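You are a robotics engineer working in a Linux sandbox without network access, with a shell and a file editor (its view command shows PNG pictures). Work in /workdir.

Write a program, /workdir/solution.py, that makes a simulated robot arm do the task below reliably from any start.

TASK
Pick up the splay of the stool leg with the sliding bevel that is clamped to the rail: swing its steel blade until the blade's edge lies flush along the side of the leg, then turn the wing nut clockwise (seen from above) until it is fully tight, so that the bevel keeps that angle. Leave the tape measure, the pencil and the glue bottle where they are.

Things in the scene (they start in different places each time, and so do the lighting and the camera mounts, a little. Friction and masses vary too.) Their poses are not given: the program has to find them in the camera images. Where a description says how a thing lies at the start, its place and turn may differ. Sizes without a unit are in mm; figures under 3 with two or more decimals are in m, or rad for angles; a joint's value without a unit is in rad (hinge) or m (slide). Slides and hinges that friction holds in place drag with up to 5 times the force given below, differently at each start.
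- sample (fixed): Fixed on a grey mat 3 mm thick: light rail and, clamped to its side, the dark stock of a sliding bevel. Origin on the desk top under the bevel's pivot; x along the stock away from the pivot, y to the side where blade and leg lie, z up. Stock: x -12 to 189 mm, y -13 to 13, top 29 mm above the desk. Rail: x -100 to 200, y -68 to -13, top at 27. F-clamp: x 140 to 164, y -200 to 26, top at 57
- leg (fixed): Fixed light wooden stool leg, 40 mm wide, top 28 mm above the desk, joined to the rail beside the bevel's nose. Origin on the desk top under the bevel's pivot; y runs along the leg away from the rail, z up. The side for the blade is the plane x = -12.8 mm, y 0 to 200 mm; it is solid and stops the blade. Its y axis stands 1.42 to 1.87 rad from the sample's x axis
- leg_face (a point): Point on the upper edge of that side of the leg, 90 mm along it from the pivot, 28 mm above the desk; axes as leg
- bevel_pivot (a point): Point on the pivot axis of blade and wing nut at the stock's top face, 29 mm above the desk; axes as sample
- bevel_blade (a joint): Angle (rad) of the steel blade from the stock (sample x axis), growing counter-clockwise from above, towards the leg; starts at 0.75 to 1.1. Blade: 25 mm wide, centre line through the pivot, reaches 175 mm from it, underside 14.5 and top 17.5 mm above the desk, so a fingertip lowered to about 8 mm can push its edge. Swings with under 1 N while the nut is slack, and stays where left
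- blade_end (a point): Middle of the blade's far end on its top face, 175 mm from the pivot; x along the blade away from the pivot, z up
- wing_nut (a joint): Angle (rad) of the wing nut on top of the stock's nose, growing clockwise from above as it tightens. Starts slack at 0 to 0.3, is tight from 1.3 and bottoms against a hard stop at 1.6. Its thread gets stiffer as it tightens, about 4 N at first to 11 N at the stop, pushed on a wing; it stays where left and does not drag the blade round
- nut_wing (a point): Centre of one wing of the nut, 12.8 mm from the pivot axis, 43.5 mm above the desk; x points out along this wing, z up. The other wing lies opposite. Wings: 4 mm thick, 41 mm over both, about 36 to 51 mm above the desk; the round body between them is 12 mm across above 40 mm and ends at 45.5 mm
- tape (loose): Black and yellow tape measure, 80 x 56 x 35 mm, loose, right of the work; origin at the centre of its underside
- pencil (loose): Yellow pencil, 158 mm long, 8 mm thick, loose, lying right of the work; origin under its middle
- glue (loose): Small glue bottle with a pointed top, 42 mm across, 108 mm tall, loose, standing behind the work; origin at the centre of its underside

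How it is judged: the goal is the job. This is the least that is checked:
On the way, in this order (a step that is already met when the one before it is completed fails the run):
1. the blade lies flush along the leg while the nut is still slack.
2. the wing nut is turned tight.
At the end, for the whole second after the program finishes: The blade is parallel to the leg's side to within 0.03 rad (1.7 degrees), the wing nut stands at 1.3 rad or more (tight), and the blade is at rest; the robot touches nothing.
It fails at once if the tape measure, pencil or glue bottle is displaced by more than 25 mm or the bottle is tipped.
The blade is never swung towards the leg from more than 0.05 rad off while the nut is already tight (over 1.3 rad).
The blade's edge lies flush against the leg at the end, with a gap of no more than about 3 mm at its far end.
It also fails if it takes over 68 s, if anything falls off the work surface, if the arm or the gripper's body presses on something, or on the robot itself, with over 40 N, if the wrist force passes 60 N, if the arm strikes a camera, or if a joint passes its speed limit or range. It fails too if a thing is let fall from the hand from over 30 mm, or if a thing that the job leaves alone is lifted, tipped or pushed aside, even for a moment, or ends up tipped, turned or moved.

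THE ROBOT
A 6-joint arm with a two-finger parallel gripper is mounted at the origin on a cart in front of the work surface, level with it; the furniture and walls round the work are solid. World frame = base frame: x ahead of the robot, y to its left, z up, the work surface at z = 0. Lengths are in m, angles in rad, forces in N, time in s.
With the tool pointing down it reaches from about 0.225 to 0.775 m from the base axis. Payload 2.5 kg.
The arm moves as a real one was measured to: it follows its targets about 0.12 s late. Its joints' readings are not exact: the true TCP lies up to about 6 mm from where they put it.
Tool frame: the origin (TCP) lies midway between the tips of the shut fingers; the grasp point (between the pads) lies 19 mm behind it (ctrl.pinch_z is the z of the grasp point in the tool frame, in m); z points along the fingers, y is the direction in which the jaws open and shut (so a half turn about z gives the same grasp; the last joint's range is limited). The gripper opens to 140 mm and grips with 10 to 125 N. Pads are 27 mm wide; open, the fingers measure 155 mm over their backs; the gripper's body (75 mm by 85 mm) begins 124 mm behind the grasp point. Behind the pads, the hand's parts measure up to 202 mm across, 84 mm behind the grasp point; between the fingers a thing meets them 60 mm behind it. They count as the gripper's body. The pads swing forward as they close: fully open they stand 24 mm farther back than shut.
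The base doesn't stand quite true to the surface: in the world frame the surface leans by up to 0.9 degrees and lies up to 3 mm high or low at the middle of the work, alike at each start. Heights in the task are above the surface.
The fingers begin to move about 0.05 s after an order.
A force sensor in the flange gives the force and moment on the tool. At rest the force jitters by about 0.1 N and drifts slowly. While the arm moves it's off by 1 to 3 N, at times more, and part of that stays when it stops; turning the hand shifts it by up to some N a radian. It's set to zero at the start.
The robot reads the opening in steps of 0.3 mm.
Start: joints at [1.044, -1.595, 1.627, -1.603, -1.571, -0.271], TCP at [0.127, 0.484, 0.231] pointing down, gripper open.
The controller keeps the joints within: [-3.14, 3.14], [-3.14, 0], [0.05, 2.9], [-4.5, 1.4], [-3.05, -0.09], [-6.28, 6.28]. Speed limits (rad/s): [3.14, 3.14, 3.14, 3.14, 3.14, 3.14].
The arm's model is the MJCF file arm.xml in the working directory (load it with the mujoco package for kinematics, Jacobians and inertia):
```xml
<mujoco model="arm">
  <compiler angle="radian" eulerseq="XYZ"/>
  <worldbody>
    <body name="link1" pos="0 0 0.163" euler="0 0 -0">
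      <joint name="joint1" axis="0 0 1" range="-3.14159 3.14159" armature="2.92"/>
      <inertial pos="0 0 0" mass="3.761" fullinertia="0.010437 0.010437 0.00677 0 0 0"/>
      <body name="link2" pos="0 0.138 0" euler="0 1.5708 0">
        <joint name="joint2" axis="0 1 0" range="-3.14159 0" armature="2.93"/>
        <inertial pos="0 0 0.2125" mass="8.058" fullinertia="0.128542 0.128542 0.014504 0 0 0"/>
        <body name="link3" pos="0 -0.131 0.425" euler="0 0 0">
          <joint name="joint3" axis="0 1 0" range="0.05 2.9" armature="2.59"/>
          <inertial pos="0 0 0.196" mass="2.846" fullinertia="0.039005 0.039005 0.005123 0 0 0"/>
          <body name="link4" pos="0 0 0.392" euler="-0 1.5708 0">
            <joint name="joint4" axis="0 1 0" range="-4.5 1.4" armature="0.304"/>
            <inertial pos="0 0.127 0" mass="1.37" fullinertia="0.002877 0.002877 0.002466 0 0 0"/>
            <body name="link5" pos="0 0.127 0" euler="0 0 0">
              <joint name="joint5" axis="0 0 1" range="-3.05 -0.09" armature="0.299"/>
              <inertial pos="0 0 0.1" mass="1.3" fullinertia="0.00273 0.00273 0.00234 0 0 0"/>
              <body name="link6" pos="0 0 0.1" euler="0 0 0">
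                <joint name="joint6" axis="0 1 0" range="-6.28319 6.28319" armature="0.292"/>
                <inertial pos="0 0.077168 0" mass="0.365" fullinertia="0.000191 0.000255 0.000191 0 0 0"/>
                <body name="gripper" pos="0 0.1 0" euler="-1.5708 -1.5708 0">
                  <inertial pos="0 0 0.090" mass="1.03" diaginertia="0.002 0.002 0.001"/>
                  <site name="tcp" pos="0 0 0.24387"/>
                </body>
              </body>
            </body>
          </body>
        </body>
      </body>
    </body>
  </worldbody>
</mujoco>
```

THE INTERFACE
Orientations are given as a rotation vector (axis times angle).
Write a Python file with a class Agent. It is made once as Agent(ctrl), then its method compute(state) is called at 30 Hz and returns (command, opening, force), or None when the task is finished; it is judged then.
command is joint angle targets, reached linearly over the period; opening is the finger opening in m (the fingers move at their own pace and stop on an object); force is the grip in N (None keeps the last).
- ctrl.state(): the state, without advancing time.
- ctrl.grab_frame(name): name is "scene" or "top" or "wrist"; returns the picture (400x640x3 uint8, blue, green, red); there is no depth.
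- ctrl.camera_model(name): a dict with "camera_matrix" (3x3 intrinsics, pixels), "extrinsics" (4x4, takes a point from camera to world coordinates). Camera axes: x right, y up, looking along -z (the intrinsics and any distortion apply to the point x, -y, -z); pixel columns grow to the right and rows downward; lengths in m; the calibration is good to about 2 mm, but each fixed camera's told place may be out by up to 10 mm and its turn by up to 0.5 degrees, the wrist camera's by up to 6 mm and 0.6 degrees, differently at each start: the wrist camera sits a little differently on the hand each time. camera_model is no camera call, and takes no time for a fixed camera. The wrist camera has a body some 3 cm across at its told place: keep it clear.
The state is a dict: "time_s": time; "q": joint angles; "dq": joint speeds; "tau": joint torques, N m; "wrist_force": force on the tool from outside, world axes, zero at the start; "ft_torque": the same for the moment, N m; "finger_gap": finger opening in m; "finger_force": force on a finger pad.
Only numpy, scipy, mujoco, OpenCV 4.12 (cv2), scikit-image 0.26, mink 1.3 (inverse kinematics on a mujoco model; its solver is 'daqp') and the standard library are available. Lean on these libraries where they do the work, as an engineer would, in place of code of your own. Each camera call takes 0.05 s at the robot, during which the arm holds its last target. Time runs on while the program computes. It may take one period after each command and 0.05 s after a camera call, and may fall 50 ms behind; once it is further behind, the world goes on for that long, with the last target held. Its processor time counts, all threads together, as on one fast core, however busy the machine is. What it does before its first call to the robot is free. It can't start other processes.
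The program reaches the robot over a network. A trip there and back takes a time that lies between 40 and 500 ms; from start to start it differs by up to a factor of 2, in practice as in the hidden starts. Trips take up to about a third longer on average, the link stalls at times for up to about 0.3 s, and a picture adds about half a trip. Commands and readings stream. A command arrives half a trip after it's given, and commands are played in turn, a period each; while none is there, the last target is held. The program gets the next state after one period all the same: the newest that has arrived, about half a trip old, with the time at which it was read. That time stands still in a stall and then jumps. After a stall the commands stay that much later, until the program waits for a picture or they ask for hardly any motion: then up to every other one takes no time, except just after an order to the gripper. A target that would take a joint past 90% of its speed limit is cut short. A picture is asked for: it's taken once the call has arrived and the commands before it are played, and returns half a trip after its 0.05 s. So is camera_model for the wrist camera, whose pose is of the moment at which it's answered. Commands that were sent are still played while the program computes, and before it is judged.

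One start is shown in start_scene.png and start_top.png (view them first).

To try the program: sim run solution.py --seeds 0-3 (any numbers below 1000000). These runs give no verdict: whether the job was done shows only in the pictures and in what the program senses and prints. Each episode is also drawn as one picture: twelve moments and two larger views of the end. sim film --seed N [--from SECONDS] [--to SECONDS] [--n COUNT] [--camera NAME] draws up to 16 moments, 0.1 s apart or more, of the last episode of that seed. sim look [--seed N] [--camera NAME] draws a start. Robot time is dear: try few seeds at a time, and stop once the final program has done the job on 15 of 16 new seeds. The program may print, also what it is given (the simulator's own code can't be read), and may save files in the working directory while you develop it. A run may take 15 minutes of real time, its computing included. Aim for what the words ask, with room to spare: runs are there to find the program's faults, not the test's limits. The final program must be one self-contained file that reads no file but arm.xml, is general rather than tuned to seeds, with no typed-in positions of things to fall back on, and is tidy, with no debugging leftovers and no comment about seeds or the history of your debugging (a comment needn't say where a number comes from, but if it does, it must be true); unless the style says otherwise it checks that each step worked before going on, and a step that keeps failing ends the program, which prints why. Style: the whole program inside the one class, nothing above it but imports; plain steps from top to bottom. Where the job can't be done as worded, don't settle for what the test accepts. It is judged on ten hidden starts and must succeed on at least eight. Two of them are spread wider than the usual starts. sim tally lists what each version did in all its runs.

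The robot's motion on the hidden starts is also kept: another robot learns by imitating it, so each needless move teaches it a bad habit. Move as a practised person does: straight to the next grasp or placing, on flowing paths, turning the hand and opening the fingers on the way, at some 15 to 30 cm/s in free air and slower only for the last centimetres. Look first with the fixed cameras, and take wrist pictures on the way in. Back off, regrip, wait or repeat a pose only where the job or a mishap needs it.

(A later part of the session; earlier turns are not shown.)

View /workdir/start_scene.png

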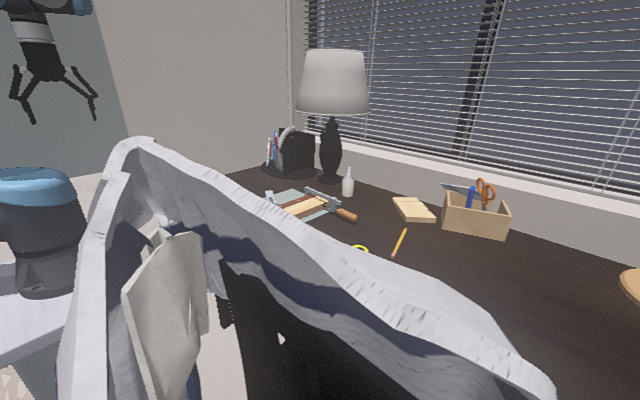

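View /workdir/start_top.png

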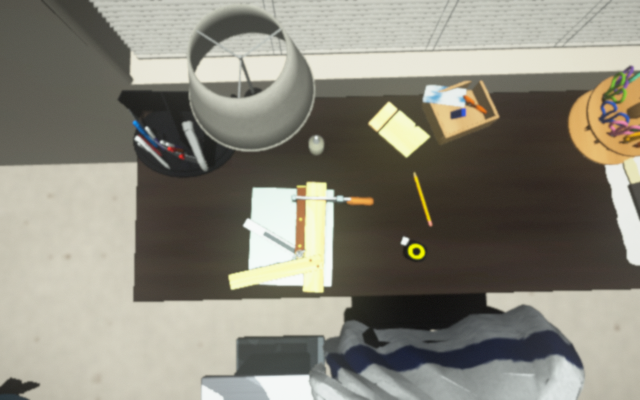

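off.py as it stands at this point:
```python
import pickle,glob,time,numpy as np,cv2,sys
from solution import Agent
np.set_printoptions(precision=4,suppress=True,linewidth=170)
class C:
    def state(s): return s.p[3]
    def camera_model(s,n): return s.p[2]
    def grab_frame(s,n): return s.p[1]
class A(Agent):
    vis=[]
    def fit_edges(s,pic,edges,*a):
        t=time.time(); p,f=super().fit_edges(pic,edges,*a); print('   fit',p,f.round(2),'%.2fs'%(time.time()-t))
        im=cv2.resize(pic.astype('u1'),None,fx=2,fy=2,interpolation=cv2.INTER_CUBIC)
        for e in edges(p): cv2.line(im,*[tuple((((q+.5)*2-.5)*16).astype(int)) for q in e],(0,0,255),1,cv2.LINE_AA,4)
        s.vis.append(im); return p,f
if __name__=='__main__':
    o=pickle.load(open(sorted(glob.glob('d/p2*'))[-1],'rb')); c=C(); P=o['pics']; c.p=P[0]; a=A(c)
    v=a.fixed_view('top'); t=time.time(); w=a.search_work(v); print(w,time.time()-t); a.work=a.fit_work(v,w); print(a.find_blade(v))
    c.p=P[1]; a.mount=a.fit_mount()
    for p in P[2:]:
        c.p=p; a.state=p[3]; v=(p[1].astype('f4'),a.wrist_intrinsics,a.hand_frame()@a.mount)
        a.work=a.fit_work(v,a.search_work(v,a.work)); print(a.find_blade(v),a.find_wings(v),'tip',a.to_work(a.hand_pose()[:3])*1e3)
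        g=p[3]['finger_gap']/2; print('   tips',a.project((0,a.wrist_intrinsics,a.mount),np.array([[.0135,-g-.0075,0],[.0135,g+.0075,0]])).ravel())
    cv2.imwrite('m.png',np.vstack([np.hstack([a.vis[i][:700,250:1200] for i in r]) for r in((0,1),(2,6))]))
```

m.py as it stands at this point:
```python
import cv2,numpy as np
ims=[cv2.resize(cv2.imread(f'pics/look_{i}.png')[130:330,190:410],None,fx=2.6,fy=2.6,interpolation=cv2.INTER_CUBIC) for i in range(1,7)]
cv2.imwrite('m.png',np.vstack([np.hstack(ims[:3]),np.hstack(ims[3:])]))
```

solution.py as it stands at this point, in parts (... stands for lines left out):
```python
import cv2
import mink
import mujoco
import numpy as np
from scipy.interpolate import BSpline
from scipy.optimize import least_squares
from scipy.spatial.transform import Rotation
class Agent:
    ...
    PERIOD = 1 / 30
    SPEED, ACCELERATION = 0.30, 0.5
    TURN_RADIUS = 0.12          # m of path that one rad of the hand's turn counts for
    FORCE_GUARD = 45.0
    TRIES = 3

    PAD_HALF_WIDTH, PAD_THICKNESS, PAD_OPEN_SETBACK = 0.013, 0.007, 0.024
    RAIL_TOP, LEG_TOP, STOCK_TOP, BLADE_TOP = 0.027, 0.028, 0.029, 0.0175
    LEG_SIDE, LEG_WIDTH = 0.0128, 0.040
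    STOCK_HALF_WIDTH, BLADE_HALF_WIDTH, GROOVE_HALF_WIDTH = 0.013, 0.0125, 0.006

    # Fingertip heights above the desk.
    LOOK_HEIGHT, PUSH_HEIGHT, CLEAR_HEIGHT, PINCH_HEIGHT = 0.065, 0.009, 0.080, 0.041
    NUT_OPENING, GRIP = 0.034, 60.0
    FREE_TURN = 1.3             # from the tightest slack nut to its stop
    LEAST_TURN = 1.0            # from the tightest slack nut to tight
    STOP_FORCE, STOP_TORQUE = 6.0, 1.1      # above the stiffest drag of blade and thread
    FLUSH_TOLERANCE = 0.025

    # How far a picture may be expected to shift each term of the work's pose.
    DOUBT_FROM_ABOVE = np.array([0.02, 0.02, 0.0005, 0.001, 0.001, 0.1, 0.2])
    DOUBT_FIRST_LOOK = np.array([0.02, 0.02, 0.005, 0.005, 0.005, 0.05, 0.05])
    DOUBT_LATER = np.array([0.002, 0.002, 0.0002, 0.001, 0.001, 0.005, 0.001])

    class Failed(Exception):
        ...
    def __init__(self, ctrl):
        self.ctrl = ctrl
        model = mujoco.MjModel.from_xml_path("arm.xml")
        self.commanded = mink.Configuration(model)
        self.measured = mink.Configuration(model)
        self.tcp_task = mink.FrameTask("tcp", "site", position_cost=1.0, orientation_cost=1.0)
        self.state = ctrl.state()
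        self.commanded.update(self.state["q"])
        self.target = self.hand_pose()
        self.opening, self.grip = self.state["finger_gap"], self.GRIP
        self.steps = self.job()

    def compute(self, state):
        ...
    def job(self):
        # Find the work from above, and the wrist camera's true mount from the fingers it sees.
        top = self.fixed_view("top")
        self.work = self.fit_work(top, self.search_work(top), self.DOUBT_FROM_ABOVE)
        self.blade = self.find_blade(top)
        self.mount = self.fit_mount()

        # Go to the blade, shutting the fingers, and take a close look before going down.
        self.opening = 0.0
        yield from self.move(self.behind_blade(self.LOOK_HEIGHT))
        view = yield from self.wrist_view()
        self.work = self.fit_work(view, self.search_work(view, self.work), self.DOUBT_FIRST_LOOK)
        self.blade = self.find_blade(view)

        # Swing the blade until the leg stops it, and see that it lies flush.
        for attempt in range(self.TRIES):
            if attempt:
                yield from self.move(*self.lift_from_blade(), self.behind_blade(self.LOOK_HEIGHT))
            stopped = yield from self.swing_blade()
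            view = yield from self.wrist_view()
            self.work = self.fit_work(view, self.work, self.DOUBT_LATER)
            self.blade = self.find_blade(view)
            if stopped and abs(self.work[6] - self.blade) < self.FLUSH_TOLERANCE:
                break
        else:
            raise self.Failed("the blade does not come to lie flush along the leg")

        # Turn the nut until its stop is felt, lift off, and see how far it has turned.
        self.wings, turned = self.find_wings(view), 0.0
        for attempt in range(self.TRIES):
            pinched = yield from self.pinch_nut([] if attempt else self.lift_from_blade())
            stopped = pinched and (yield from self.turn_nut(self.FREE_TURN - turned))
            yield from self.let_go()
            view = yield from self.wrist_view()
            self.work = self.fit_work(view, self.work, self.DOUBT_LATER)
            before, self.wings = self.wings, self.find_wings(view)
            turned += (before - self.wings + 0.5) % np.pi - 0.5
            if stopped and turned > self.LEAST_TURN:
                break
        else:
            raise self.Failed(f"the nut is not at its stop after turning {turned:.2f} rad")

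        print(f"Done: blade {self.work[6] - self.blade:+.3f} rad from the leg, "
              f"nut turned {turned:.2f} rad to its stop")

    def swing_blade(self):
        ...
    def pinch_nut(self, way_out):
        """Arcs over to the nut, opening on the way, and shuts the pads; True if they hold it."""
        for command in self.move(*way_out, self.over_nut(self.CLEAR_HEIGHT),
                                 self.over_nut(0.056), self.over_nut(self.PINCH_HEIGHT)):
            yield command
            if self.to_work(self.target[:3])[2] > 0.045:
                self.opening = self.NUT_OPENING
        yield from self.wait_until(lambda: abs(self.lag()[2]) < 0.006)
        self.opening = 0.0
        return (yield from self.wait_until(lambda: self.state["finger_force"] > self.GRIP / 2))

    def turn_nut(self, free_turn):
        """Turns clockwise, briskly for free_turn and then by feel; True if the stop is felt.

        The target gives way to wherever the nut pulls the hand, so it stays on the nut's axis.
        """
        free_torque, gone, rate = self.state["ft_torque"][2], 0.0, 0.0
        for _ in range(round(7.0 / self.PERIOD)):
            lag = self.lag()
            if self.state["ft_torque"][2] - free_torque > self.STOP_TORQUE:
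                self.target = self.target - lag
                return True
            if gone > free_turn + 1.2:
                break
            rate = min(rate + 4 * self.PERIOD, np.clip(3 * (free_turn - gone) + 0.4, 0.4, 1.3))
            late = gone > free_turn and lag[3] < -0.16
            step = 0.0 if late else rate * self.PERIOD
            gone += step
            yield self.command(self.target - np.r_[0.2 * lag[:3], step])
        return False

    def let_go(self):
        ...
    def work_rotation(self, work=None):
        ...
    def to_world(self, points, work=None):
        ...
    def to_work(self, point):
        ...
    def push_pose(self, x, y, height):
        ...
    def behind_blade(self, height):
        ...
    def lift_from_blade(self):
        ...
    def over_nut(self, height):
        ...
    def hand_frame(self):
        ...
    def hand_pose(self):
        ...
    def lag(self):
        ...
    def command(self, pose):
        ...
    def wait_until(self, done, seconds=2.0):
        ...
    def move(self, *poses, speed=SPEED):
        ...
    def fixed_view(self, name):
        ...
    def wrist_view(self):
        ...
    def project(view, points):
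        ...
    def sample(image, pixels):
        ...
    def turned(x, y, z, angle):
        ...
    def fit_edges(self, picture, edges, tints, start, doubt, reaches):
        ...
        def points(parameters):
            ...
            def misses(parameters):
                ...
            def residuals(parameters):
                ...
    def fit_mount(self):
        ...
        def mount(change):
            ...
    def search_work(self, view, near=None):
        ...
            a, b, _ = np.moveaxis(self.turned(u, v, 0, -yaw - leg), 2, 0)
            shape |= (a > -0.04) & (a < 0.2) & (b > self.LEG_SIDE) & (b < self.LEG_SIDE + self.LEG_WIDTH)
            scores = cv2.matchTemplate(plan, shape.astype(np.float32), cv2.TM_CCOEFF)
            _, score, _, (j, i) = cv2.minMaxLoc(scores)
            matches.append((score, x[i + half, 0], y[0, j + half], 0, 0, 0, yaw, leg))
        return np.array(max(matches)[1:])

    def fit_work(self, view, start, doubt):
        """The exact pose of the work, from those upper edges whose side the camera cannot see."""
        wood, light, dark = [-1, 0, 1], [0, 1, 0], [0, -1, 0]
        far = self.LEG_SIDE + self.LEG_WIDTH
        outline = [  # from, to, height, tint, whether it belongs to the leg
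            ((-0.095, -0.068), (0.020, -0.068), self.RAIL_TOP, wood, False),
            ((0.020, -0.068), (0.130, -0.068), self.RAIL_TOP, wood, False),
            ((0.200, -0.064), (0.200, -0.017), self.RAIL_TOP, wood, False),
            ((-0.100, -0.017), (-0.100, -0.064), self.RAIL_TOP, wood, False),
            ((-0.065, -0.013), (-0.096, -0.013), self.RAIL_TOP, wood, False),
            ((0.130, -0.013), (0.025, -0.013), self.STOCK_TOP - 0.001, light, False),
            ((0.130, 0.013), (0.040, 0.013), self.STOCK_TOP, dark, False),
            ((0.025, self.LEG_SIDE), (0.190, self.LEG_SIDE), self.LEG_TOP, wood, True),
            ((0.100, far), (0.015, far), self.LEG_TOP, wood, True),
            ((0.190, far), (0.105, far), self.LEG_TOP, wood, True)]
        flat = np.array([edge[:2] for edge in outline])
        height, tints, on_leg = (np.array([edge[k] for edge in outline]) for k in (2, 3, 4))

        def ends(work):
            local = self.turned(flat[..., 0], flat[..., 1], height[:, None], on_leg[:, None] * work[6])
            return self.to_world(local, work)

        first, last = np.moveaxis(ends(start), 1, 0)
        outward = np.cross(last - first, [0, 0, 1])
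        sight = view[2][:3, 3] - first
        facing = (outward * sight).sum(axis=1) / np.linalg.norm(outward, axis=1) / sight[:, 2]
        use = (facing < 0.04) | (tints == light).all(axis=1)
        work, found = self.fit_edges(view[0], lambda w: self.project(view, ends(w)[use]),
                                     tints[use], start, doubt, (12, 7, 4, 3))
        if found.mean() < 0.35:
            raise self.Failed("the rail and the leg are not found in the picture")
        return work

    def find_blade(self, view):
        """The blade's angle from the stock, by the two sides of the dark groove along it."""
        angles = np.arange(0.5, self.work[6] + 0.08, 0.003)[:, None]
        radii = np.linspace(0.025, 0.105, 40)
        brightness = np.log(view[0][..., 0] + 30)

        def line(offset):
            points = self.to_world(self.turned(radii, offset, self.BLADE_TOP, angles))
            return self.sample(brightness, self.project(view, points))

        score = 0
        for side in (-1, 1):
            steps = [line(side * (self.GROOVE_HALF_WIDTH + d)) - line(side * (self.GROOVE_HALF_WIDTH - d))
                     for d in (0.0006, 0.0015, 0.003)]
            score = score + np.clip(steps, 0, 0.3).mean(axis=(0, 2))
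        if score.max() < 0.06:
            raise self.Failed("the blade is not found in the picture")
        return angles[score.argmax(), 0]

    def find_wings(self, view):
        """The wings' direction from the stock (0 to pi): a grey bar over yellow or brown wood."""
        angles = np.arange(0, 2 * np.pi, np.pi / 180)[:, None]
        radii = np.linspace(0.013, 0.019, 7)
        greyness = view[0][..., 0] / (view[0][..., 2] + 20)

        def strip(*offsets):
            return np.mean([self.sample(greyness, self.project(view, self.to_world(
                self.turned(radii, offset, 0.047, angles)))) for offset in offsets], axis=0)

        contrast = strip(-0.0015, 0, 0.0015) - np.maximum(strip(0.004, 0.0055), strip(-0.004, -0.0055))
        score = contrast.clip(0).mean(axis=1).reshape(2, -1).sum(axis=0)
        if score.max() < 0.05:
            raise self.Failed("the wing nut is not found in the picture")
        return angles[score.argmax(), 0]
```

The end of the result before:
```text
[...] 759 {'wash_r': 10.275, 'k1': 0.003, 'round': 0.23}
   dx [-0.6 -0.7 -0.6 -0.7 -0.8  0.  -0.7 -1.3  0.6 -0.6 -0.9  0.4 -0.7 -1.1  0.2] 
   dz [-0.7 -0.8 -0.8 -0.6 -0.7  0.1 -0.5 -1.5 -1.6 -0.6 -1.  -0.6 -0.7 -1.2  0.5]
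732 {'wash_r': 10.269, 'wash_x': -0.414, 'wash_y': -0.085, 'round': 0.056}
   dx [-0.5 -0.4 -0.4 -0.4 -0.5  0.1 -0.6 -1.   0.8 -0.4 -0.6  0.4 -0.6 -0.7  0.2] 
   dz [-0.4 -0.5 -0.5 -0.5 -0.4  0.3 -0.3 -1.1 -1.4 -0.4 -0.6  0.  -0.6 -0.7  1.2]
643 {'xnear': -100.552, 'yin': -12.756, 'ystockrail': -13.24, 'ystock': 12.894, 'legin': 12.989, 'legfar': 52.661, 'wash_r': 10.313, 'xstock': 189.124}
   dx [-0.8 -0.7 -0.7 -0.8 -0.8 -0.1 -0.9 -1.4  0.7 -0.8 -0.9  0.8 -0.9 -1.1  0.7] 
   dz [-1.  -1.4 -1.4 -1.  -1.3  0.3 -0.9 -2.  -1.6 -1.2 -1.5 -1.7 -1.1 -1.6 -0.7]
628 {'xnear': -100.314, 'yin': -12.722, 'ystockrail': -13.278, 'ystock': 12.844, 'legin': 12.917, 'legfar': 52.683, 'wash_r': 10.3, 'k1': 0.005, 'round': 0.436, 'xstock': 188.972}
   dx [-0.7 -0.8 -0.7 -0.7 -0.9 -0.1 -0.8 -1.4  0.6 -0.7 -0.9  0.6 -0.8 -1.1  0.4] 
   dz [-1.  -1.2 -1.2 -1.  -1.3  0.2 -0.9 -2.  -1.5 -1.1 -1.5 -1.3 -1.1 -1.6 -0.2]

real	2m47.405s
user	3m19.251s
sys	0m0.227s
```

```bash
cd /workdir; python - <<'E'
s=open('solution.py').read()
a=s.index("    def fit_work"); b=s.index("    def find_blade")
s=s[:a]+'''    def fit_work(self, view, start, doubt, washer=False):
        """The exact pose of the work, from its upper edges and, close up, the nut's washer."""
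        wood, steel, light, dark = [-1, 0, 1], [1, 0, -1], [0, 1, 0], [0, -1, 0]
        near, far = self.LEG_SIDE, self.LEG_SIDE + self.LEG_WIDTH
        outline = [  # from, to, height, tint, whether it turns with the leg
            ((-0.095, -0.068), (0.020, -0.068), self.RAIL_TOP, wood, False),
            ((0.020, -0.068), (0.130, -0.068), self.RAIL_TOP, wood, False),
            ((0.200, -0.064), (0.200, -0.017), self.RAIL_TOP, wood, False),
            ((-0.100, -0.017), (-0.100, -0.064), self.RAIL_TOP, wood, False),
            ((-0.065, -0.013), (-0.096, -0.013), self.RAIL_TOP, wood, False),
            ((0.130, -0.013), (0.025, -0.013), self.RAIL_TOP + 0.001, light, False),
            ((0.130, 0.013), (0.040, 0.013), self.STOCK_TOP, dark, False),
            ((0.025, near), (0.190, near), self.LEG_TOP, wood, True),
            ((0.100, far), (0.015, far), self.LEG_TOP, wood, True),
            ((0.190, far), (0.105, far), self.LEG_TOP, wood, True)]
        if washer:
            for angle in np.arange(6) * np.pi / 3:
                rim = self.turned(self.WASHER_RADIUS, np.array([-0.003, 0.003]), 0, angle)
                outline.append((rim[0, :2], rim[1, :2], self.WASHER_TOP, steel, False))
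        flat = np.array([edge[:2] for edge in outline])
        height, tints, on_leg = (np.array([edge[k] for edge in outline]) for k in (2, 3, 4))

        def ends(work):
            turn = on_leg[:, None] * work[6]
            return self.to_world(self.turned(flat[..., 0], flat[..., 1], height[:, None], turn), work)

        # An outer edge is of no use where the camera sees the like-coloured side below it.
        first, last = np.moveaxis(ends(start), 1, 0)
        outward = np.cross(last - first, [0, 0, 1])
        sight = view[2][:3, 3] - first
        facing = (outward * sight).sum(axis=1) / np.linalg.norm(outward, axis=1) / sight[:, 2]
        use = (facing < 0.04) | np.array([edge[3] in (light, steel) for edge in outline])
        reaches = (5, 4, 3) if washer else (12, 7, 4, 3)
        work, found = self.fit_edges(view[0], lambda w: self.project(view, ends(w)[use]),
                                     tints[use], start, doubt, reaches)
        if found.mean() < 0.35:
            raise self.Failed("the rail and the leg are not found in the picture")
        return work

'''+s[b:]
s=s.replace("self.work, self.DOUBT_LATER)","self.work, self.DOUBT_LATER, washer=True)")
s=s.replace("    LEG_SIDE, LEG_WIDTH = 0.0128, 0.040\n","    LEG_SIDE, LEG_WIDTH = 0.0128, 0.040\n    WASHER_RADIUS, WASHER_TOP = 0.0102, 0.031\n")
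s=s.replace("abs(self.work[6] - self.blade) < self.FLUSH_TOLERANCE","self.work[6] - self.blade < self.FLUSH_TOLERANCE").replace("FLUSH_TOLERANCE = 0.025","FLUSH_TOLERANCE = 0.02")
s=s.replace("self.turn_nut(self.FREE_TURN - turned)","self.turn_nut(max(self.FREE_TURN - turned, 0))")
s=s.replace("NUT_OPENING, GRIP = 0.034, 60.0","NUT_OPENING = 0.034\n    LIGHT_GRIP, FIRM_GRIP = 15.0, 60.0")
s=s.replace('self.state["finger_gap"], self.GRIP','self.state["finger_gap"], self.FIRM_GRIP')
s=s.replace('''        self.opening = 0.0
        return (yield from self.wait_until(lambda: self.state["finger_force"] > self.GRIP / 2))''','''        self.opening, self.grip = 0.0, self.LIGHT_GRIP
        return (yield from self.wait_until(lambda: self.state["finger_force"] > self.grip / 2))''')
s=s.replace('''            gone += step
''','''            gone += step
            self.grip = min(self.grip + 80 * self.PERIOD, self.FIRM_GRIP)
''')
s=s.replace('''        The target gives way to wherever the nut pulls the hand, so it stays on the nut's axis.
''','''        While the grip firms up and all through the turn, the target gives way to wherever the
        nut pulls the hand, which keeps the hand on the nut's axis.
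''')
open('solution.py','w').write(s)
E
cat > off2.py <<'E'
from off import C,np,cv2,pickle,glob,sys
import inspect,solution,textwrap
src=open('solution.py').read().replace("        if score.max() <","        self.sc=score\n        if score.max() <")
ns={}; exec(src,ns); Ag=ns['Agent']
class B(Ag):
    def fit_edges(s,*a):
        p,f=super().fit_edges(*a); s.f=f; return p,f
def second(sc,w,circ=False):
    d=abs(np.arange(len(sc))-sc.argmax()); d=np.minimum(d,len(sc)-d) if circ else d
    return '(%.2f/%.2f)'%(sc.max(),sc[d>w].max())
if __name__=='__main__':
  for f in sorted(glob.glob('d/r_*'))[int(sys.argv[1]):]:
    o=pickle.load(open(f,'rb')); c=C(); V=[(v[0].astype('f4'),v[1],v[2]) for v in o['views']]; c.p=(0,0,0,o['views'][1][3]); a=B(c)
    a.work=a.fit_work(V[0],a.search_work(V[0]),a.DOUBT_FROM_ABOVE); print(f,'top %.3f'%a.find_blade(V[0]),second(a.sc,40),'%.2f'%a.f.mean())
    for i,v in enumerate(V[2:5]):
        a.work=a.fit_work(v,a.work,a.DOUBT_LATER,True) if i else a.fit_work(v,a.search_work(v,a.work),a.DOUBT_FIRST_LOOK)
        print('  ',a.work,'%.2f'%a.f.mean(),*(['blade %.3f'%a.find_blade(v),second(a.sc,20)] if i<2 else []),*(['wings %.2f'%a.find_wings(v),second(a.sc,20,True)] if i else []))
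E
python off2.py 1; for s in $(seq 100 119); do sim look --seed $s --camera top >/dev/null; done; ls pics | grep look | wc -l
cat > off3.py <<'E'
from off2 import *
o=pickle.load(open(sorted(glob.glob('d/r_*'))[1],'rb')); c=C(); c.p=(0,0,0,o['views'][1][3]); a=B(c); R=[]
for i in range(9,29):
    im=cv2.imread(f'pics/look_{i}.png'); v=(im.astype('f4'),*o['views'][0][1:3])
    a.work=a.fit_work(v,a.search_work(v),a.DOUBT_FROM_ABOVE); b=a.find_blade(v); print(i,a.work[[0,1,5,6]],'%.2f %.3f'%(a.f.mean(),b),second(a.sc,40))
    im=cv2.resize(im,None,fx=2,fy=2)
    for an,of in((b,0),(a.work[6],.0328),(0,-.04)): cv2.polylines(im,[(a.project(v,a.to_world(a.turned(np.array([0,.17]),of,.02,an)))*2+.5).round().astype('i4')],False,(0,0,255))
    R.append(im[300:640,390:770])
cv2.imwrite('m.png',np.vstack([np.hstack(R[i:i+5]) for i in range(0,20,5)]))
E
python off3.py
```

View /workdir/m.png

```text
d/r_1799220929591.pkl top 1.025 (0.41/0.06) 0.87
   [ 0.4882 -0.1407 -0.0002 -0.0062  0.0001  0.0398  1.4978] 0.94 blade 1.019 (0.57/0.15)
   [ 0.4881 -0.1406 -0.0008 -0.0064 -0.0068  0.0416  1.4942] 0.78 blade 1.499 (0.54/0.15) wings 2.34 (0.56/0.01)
   [ 0.4869 -0.1408 -0.0008 -0.0062 -0.0069  0.0417  1.4953] 0.80 wings 0.73 (0.39/0.04)
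d/r_1799221033223.pkl top 0.764 (0.39/0.04) 1.00
   [ 0.4741 -0.1495  0.0003  0.0022  0.008  -0.1105  1.4461] 0.94 blade 0.785 (0.51/0.14)
   [ 0.4739 -0.1495 -0.0003  0.0006 -0.001  -0.105   1.4422] 0.74 blade 1.448 (0.56/0.17) wings 2.06 (0.23/0.06)
   [ 0.4725 -0.1492 -0.0009  0.0006 -0.0015 -0.1069  1.4428] 0.78 wings 0.73 (0.42/0.05)
d/r_1799221035297.pkl top 1.058 (0.39/0.04) 1.00
   [ 0.5263 -0.1006  0.0003  0.0059 -0.0019 -0.2097  1.5006] 0.95 blade 1.064 (0.52/0.15)
   [ 0.5263 -0.1005 -0.0005  0.0044 -0.0076 -0.2087  1.497 ] 0.81 blade 1.505 (0.56/0.14) wings 2.22 (0.44/0.08)
   [ 0.5254 -0.1004 -0.0007  0.0042 -0.0078 -0.2075  1.4983] 0.78 wings 0.73 (0.39/0.05)
d/r_1799221038428.pkl top 0.965 (0.37/0.05) 0.85
   [ 0.5086 -0.2152  0.0011 -0.0019  0.0036 -0.0666  1.5729] 0.95 blade 1.004 (0.55/0.15)
   [ 0.5082 -0.2153  0.0007 -0.0037 -0.0053 -0.0655  1.5691] 0.72 blade 1.577 (0.56/0.15) wings 2.34 (0.52/0.02)
   [ 0.5074 -0.2155  0.0007 -0.0038 -0.0054 -0.0643  1.5698] 0.79 wings 0.73 (0.43/0.04)
28
9 [ 0.4794 -0.1565 -0.2492  1.8341] 0.99 0.989 (0.40/0.04)
10 [ 0.479  -0.1111  0.0075  1.5891] 0.98 1.085 (0.43/0.05)
11 [ 0.4869 -0.2019 -0.0757  1.6659] 0.87 1.076 (0.42/0.05)
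12 [ 0.4894 -0.1814  0.1615  1.7298] 0.97 1.001 (0.41/0.04)
13 [ 0.4864 -0.0614 -0.197   1.6111] 0.85 0.959 (0.40/0.05)
14 [ 0.4739 -0.0248  0.0143  1.6736] 0.95 0.968 (0.37/0.03)
15 [ 0.4483 -0.0322 -0.0529  1.5177] 0.85 0.860 (0.42/0.15)
16 [ 0.4765 -0.1979  0.1276  1.8657] 0.86 0.794 (0.38/0.04)
17 [ 0.4797 -0.1266 -0.1158  1.8323] 0.87 0.902 (0.38/0.04)
18 [ 0.4501  0.0369 -0.1217  1.6712] 0.71 0.953 (0.43/0.05)
19 [ 0.4611 -0.1087 -0.0446  1.7443] 0.97 0.788 (0.44/0.09)
20 [ 0.4456 -0.1589  0.0818  1.8525] 0.86 0.815 (0.42/0.11)
21 [ 0.4611 -0.1045 -0.2457  1.5559] 0.93 0.878 (0.43/0.07)
22 [ 0.4701 -0.0985  0.0112  1.5027] 1.00 0.770 (0.30/0.02)
23 [ 0.5048 -0.1637  0.0739  1.6597] 0.87 1.058 (0.30/0.03)
24 [ 0.4962 -0.1763  0.1437  1.615 ] 0.88 0.827 (0.37/0.03)
25 [ 0.4703 -0.0853  0.1828  1.6736] 0.83 0.851 (0.37/0.03)
26 [ 0.4969 -0.2601 -0.1058  1.5996] 1.00 0.812 (0.43/0.11)
27 [ 0.4642 -0.1204 -0.175   1.8451] 1.00 0.911 (0.39/0.04)
28 [ 0.4746 -0.0371 -0.1646  1.4424] 0.97 0.965 (0.36/0.04)
```

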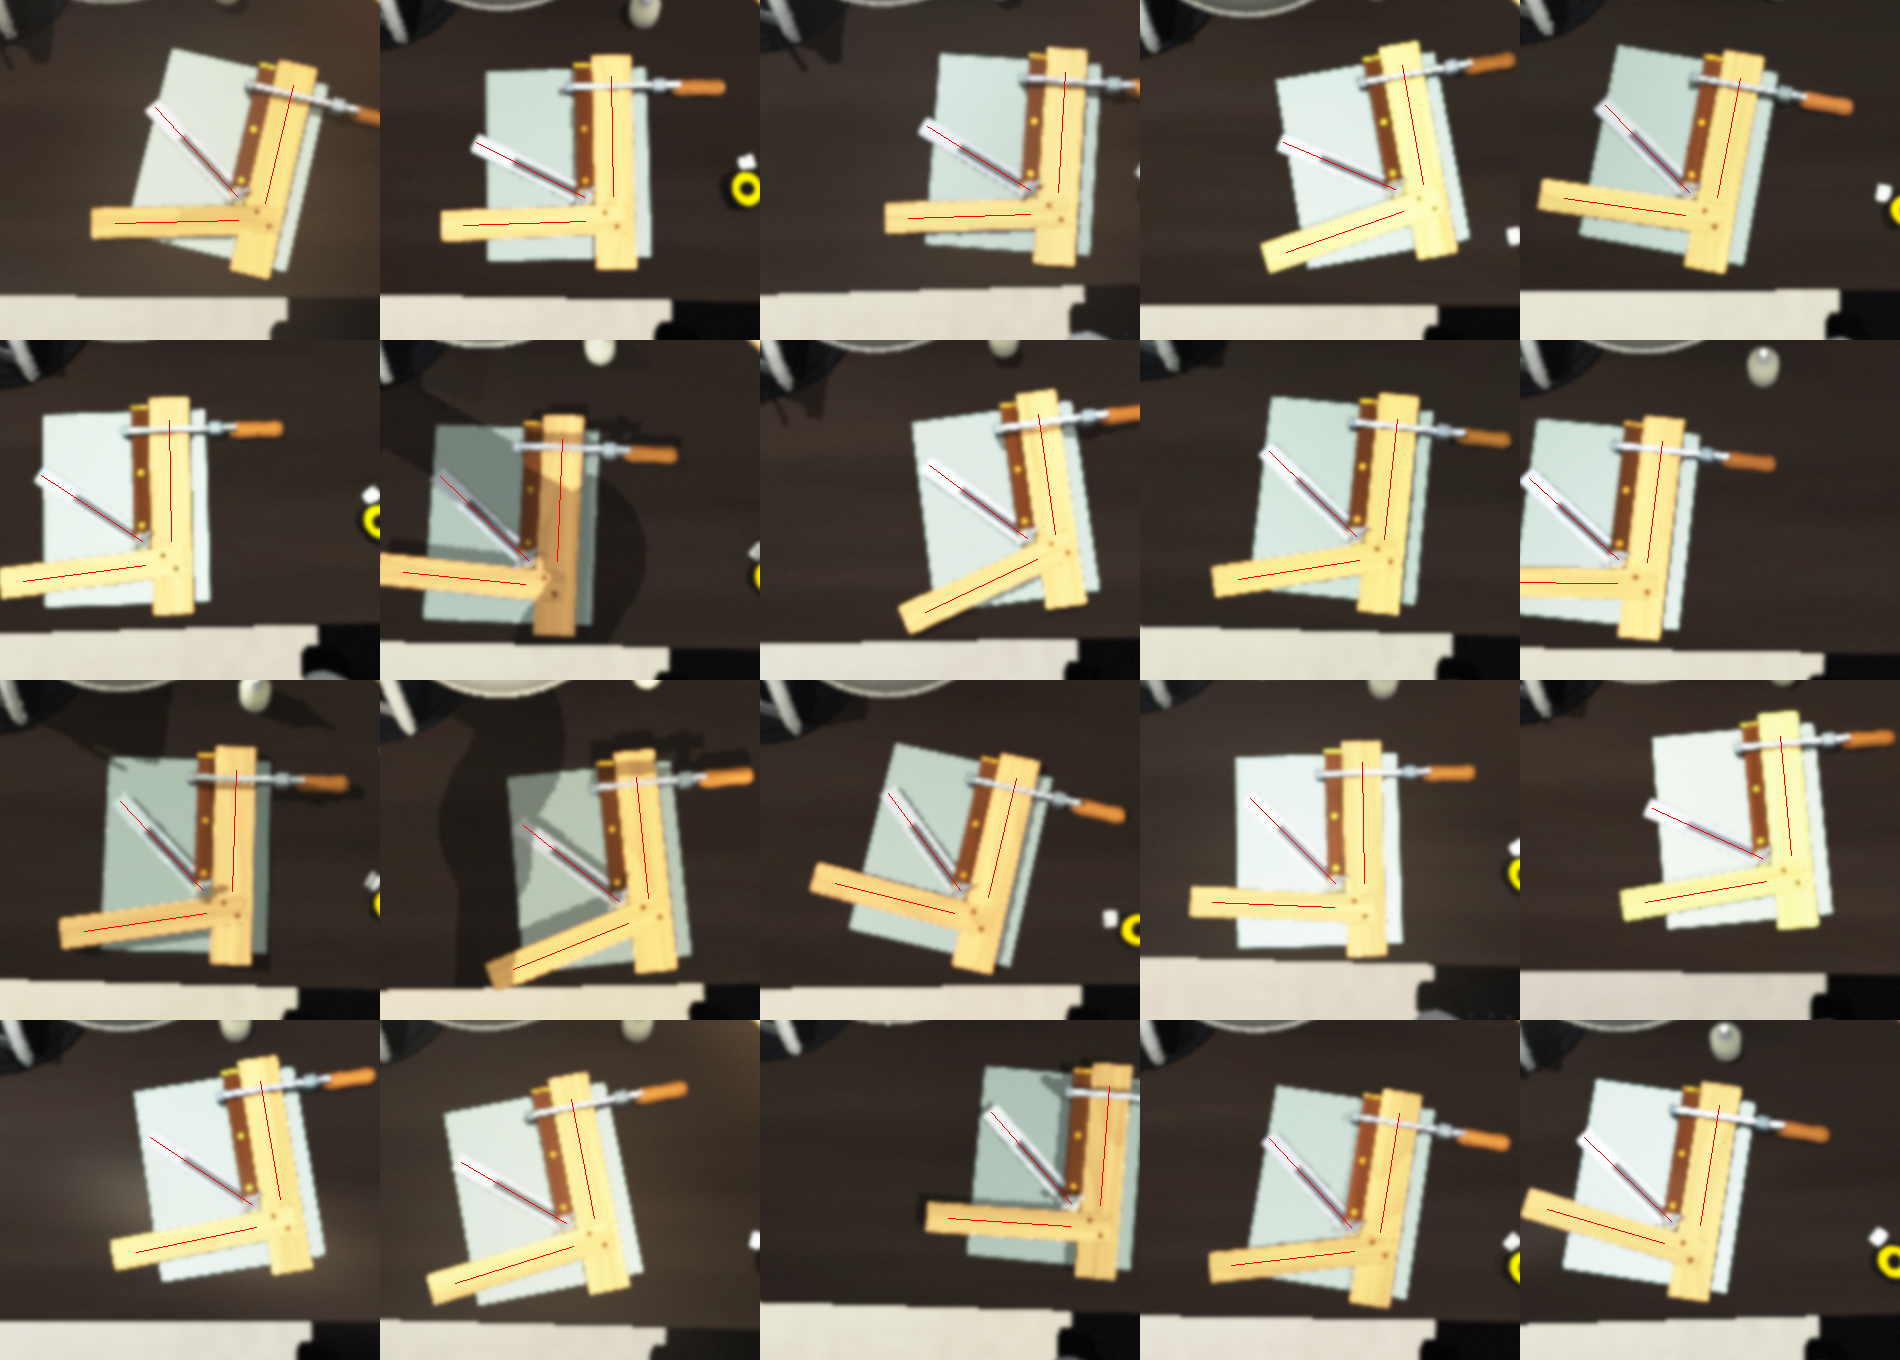

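```bash
cd /workdir; for s in 106 111 117 109; do sim run dev.py --seeds $s; done; python off2.py -4; cat > v5.py <<'E'
import pickle,glob,cv2,numpy as np,sys
R=[]
for f in sorted(glob.glob('d/r_*'))[int(sys.argv[1]):]:
    V=pickle.load(open(f,'rb'))['views']; R.append(np.hstack([V[2][0],V[3][0],V[-1][0]]))
cv2.imwrite('m.png',np.vstack(R))
E
python v5.py -4
```

View /workdir/m.png

```text
seed 106: ran (15.0 s, 0.28 s of it while the program computed)
  peaks (forces smoothed over 0.04 s; joint_speed as a share of its limit): {'wrist_N': 16.79, 'joint_speed': 0.6}
  printed:
    0.0 fit [ 0.4671 -0.0643  0.0007 -0.0001 -0.0004 -0.0237  1.5214] [1.  1.  1.  1.  1.  1.  1.  0.7 1.  1. ]
       blade 0.8690.0 fit [-0.0002  0.0004  0.0049 -0.0012 -0.0007 -0.0007] [1. 1. 1. 1. 1. 1. 1. 1.]
    4.4 fit [ 0.4708 -0.0603 -0.0003 -0.0049  0.0073 -0.0216  1.5115] [1.  1.  1.  1.  1.  1.  1.  1.  0.5]
       blade 0.878
    6.7 swing True off leg line 18.3 z 9.2
    6.9 fit [ 0.4704 -0.0603 -0.0006 -0.0056 -0.003  -0.0184  1.5082] [0.  0.7 1.  0.9 1.  1.  1.  0.3 0.5 0.9 0.9 0.8 1.  0. ]
       blade 1.514  wings 2.374
    12.3 turn True hand turned 1.94 shift [-1.8 -0.5  0.4] Tz@1s 0.10 Fmax 10 gap 0.005565
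    13.7 fit [ 0.4689 -0.0606 -0.0005 -0.0055 -0.0024 -0.0215  1.5074] [1.  1.  0.  1.  1.  0.  0.5 1.  1.  0.9 1.  1.  0.7 1. ]
      wings 0.750
    Done: blade -0.007 rad from the leg, nut turned 1.62 rad to its stop
    d/r_1799221469369.pkl
seed 106 drawn, picture: /workdir/pics/film_8_106.png
1 run
seed 111: ran (14.31 s, 0.22 s of it while the program computed)
  peaks (forces smoothed over 0.04 s; joint_speed as a share of its limit): {'wrist_N': 14.28, 'joint_speed': 0.41}
  printed:
    0.0 fit [ 0.4704 -0.1487  0.001  -0.0001 -0.0003  0.0667  1.8581] [1. 1. 1. 1. 1. 1. 1. 1. 1. 1.]
       blade 0.8330.0 fit [ 0.0017  0.0003  0.0036 -0.0014 -0.0001  0.0091] [1. 1. 1. 1. 1. 1. 1. 1.]
    4.2 fit [ 0.4719 -0.1422  0.0004 -0.0008  0.0017  0.0747  1.8575] [1.  1.  1.  1.  1.  1.  1.  1.  0.2]
       blade 0.845
    6.8 swing True off leg line 18.9 z 9.1
    7.0 fit [ 0.4716 -0.1415  0.0004 -0.002  -0.0026  0.0757  1.8554] [0.9 0.  0.5 1.  1.  1.  1.  0.3 1.  1.  0.8 1.  1.  0. ]
       blade 1.859  wings 2.234
    11.7 turn True hand turned 1.74 shift [-0.7 -0.4  0.3] Tz@1s 0.13 Fmax 11 gap 0.005565
    13.0 fit [ 0.47   -0.1421  0.0004 -0.0024 -0.0024  0.0751  1.8561] [1.  1.  0.  1.  1.  0.  0.4 1.  1.  0.9 1.  1.  0.7 1. ]
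      wings 0.750
    Done: blade -0.003 rad from the leg, nut turned 1.48 rad to its stop
    d/r_1799221508357.pkl
seed 111 drawn, picture: /workdir/pics/film_9_111.png
1 run
seed 117: ran (14.64 s, 0.24 s of it while the program computed)
  peaks (forces smoothed over 0.04 s; joint_speed as a share of its limit): {'wrist_N': 12.55, 'joint_speed': 0.47}
  printed:
    0.0 fit [ 0.4973 -0.2446  0.0008 -0.0001 -0.0004 -0.0729  1.5991] [1. 1. 1. 1. 1. 1. 1. 1.]
       blade 0.8150.0 fit [-0.0016  0.0008 -0.0017  0.0018 -0.0045 -0.0001] [1. 1. 1. 1. 1. 1. 1. 1.]
    5.0 fit [ 0.5041 -0.2533  0.0016 -0.0008  0.0018 -0.0716  1.5957] [1.  1.  1.  1.  1.  1.  1.  1.  0.5]
       blade 0.818
    7.2 swing True off leg line 19.3 z 9.2
    7.3 fit [ 0.5044 -0.2534  0.001  -0.0013 -0.0025 -0.0716  1.5938] [0.  0.  1.  1.  1.  1.  1.  0.3 1.  1.  0.6 1.  1.  0.3]
       blade 1.601  wings 2.217
    11.9 turn True hand turned 1.74 shift [-0.9 -0.4  0.4] Tz@1s 0.15 Fmax 20 gap 0.006095
    13.3 fit [ 0.5036 -0.2532  0.0011 -0.0015 -0.0024 -0.0705  1.5955] [1.  1.  0.  1.  1.  0.  0.4 1.  1.  0.8 1.  1.  0.6 1. ]
      wings 0.750
    Done: blade -0.006 rad from the leg, nut turned 1.47 rad to its stop
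    d/r_1799221544902.pkl
seed 117 drawn, picture: /workdir/pics/film_10_117.png
1 run
seed 109: ran (14.13 s, 0.28 s of it while the program computed)
  peaks (forces smoothed over 0.04 s; joint_speed as a share of its limit): {'wrist_N': 18.38, 'joint_speed': 0.41}
  printed:
    0.0 fit [ 0.4697  0.0186  0.0006 -0.0001 -0.0003 -0.0908  1.6657] [1.  0.8 1.  1.  1.  0.8 1.  1. ]
       blade 0.9530.0 fit [-0.0011 -0.0041  0.0042  0.0053 -0.0034 -0.0047] [1. 1. 1. 1. 1. 1. 1. 1.]
    4.1 fit [ 0.476   0.0318 -0.0011 -0.0007  0.0061 -0.0888  1.6467] [1.  1.  1.  1.  1.  1.  1.  1.  0.2]
       blade 0.95
    6.6 swing True off leg line 18.4 z 9.2
    6.9 fit [ 0.4759  0.0323 -0.0016 -0.0008 -0.0025 -0.088   1.6446] [0.4 0.  0.8 1.  1.  1.  1.  0.3 1.  1.  0.4 1.  1.  0.5]
       blade 1.655  wings 2.042
    11.3 turn True hand turned 1.55 shift [-0.8 -0.4  0.3] Tz@1s 0.20 Fmax 13 gap 0.00583
    12.8 fit [ 0.4748  0.0319 -0.0021 -0.0011 -0.0029 -0.0852  1.6463] [1.  1.  0.  1.  1.  0.1 0.5 1.  1.  0.8 1.  1.  0.8 1. ]
      wings 0.750
    Done: blade -0.009 rad from the leg, nut turned 1.29 rad to its stop
    d/r_1799221579497.pkl
seed 109 drawn, picture: /workdir/pics/film_11_109.png
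1 run
d/r_1799221469369.pkl top 0.869 (0.43/0.15) 0.97
   [ 0.4708 -0.0603 -0.0003 -0.0049  0.0073 -0.0216  1.5115] 0.94 blade 0.878 (0.50/0.16)
   [ 0.4704 -0.0603 -0.0006 -0.0056 -0.003  -0.0184  1.5082] 0.71 blade 1.514 (0.56/0.12) wings 2.37 (0.67/0.19)
   [ 0.4689 -0.0606 -0.0005 -0.0055 -0.0024 -0.0215  1.5074] 0.79 wings 0.75 (0.39/0.08)
d/r_1799221508357.pkl top 0.833 (0.43/0.12) 1.00
   [ 0.4719 -0.1422  0.0004 -0.0008  0.0017  0.0747  1.8575] 0.91 blade 0.845 (0.42/0.15)
   [ 0.4716 -0.1415  0.0004 -0.002  -0.0026  0.0757  1.8554] 0.75 blade 1.859 (0.56/0.17) wings 2.23 (0.28/0.08)
   [ 0.47   -0.1421  0.0004 -0.0024 -0.0024  0.0751  1.8561] 0.79 wings 0.75 (0.47/0.16)
d/r_1799221544902.pkl top 0.815 (0.43/0.11) 1.00
   [ 0.5041 -0.2533  0.0016 -0.0008  0.0018 -0.0716  1.5957] 0.94 blade 0.818 (0.49/0.21)
   [ 0.5044 -0.2534  0.001  -0.0013 -0.0025 -0.0716  1.5938] 0.73 blade 1.601 (0.57/0.23) wings 2.22 (0.38/0.02)
   [ 0.5036 -0.2532  0.0011 -0.0015 -0.0024 -0.0705  1.5955] 0.77 wings 0.75 (0.52/0.03)
d/r_1799221579497.pkl top 0.953 (0.43/0.05) 0.96
   [ 0.476   0.0318 -0.0011 -0.0007  0.0061 -0.0888  1.6467] 0.92 blade 0.950 (0.44/0.14)
   [ 0.4759  0.0323 -0.0016 -0.0008 -0.0025 -0.088   1.6446] 0.75 blade 1.655 (0.56/0.14) wings 2.04 (0.36/0.03)
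   [ 0.4748  0.0319 -0.0021 -0.0011 -0.0029 -0.0852  1.6463] 0.80 wings 0.75 (0.48/0.04)
```

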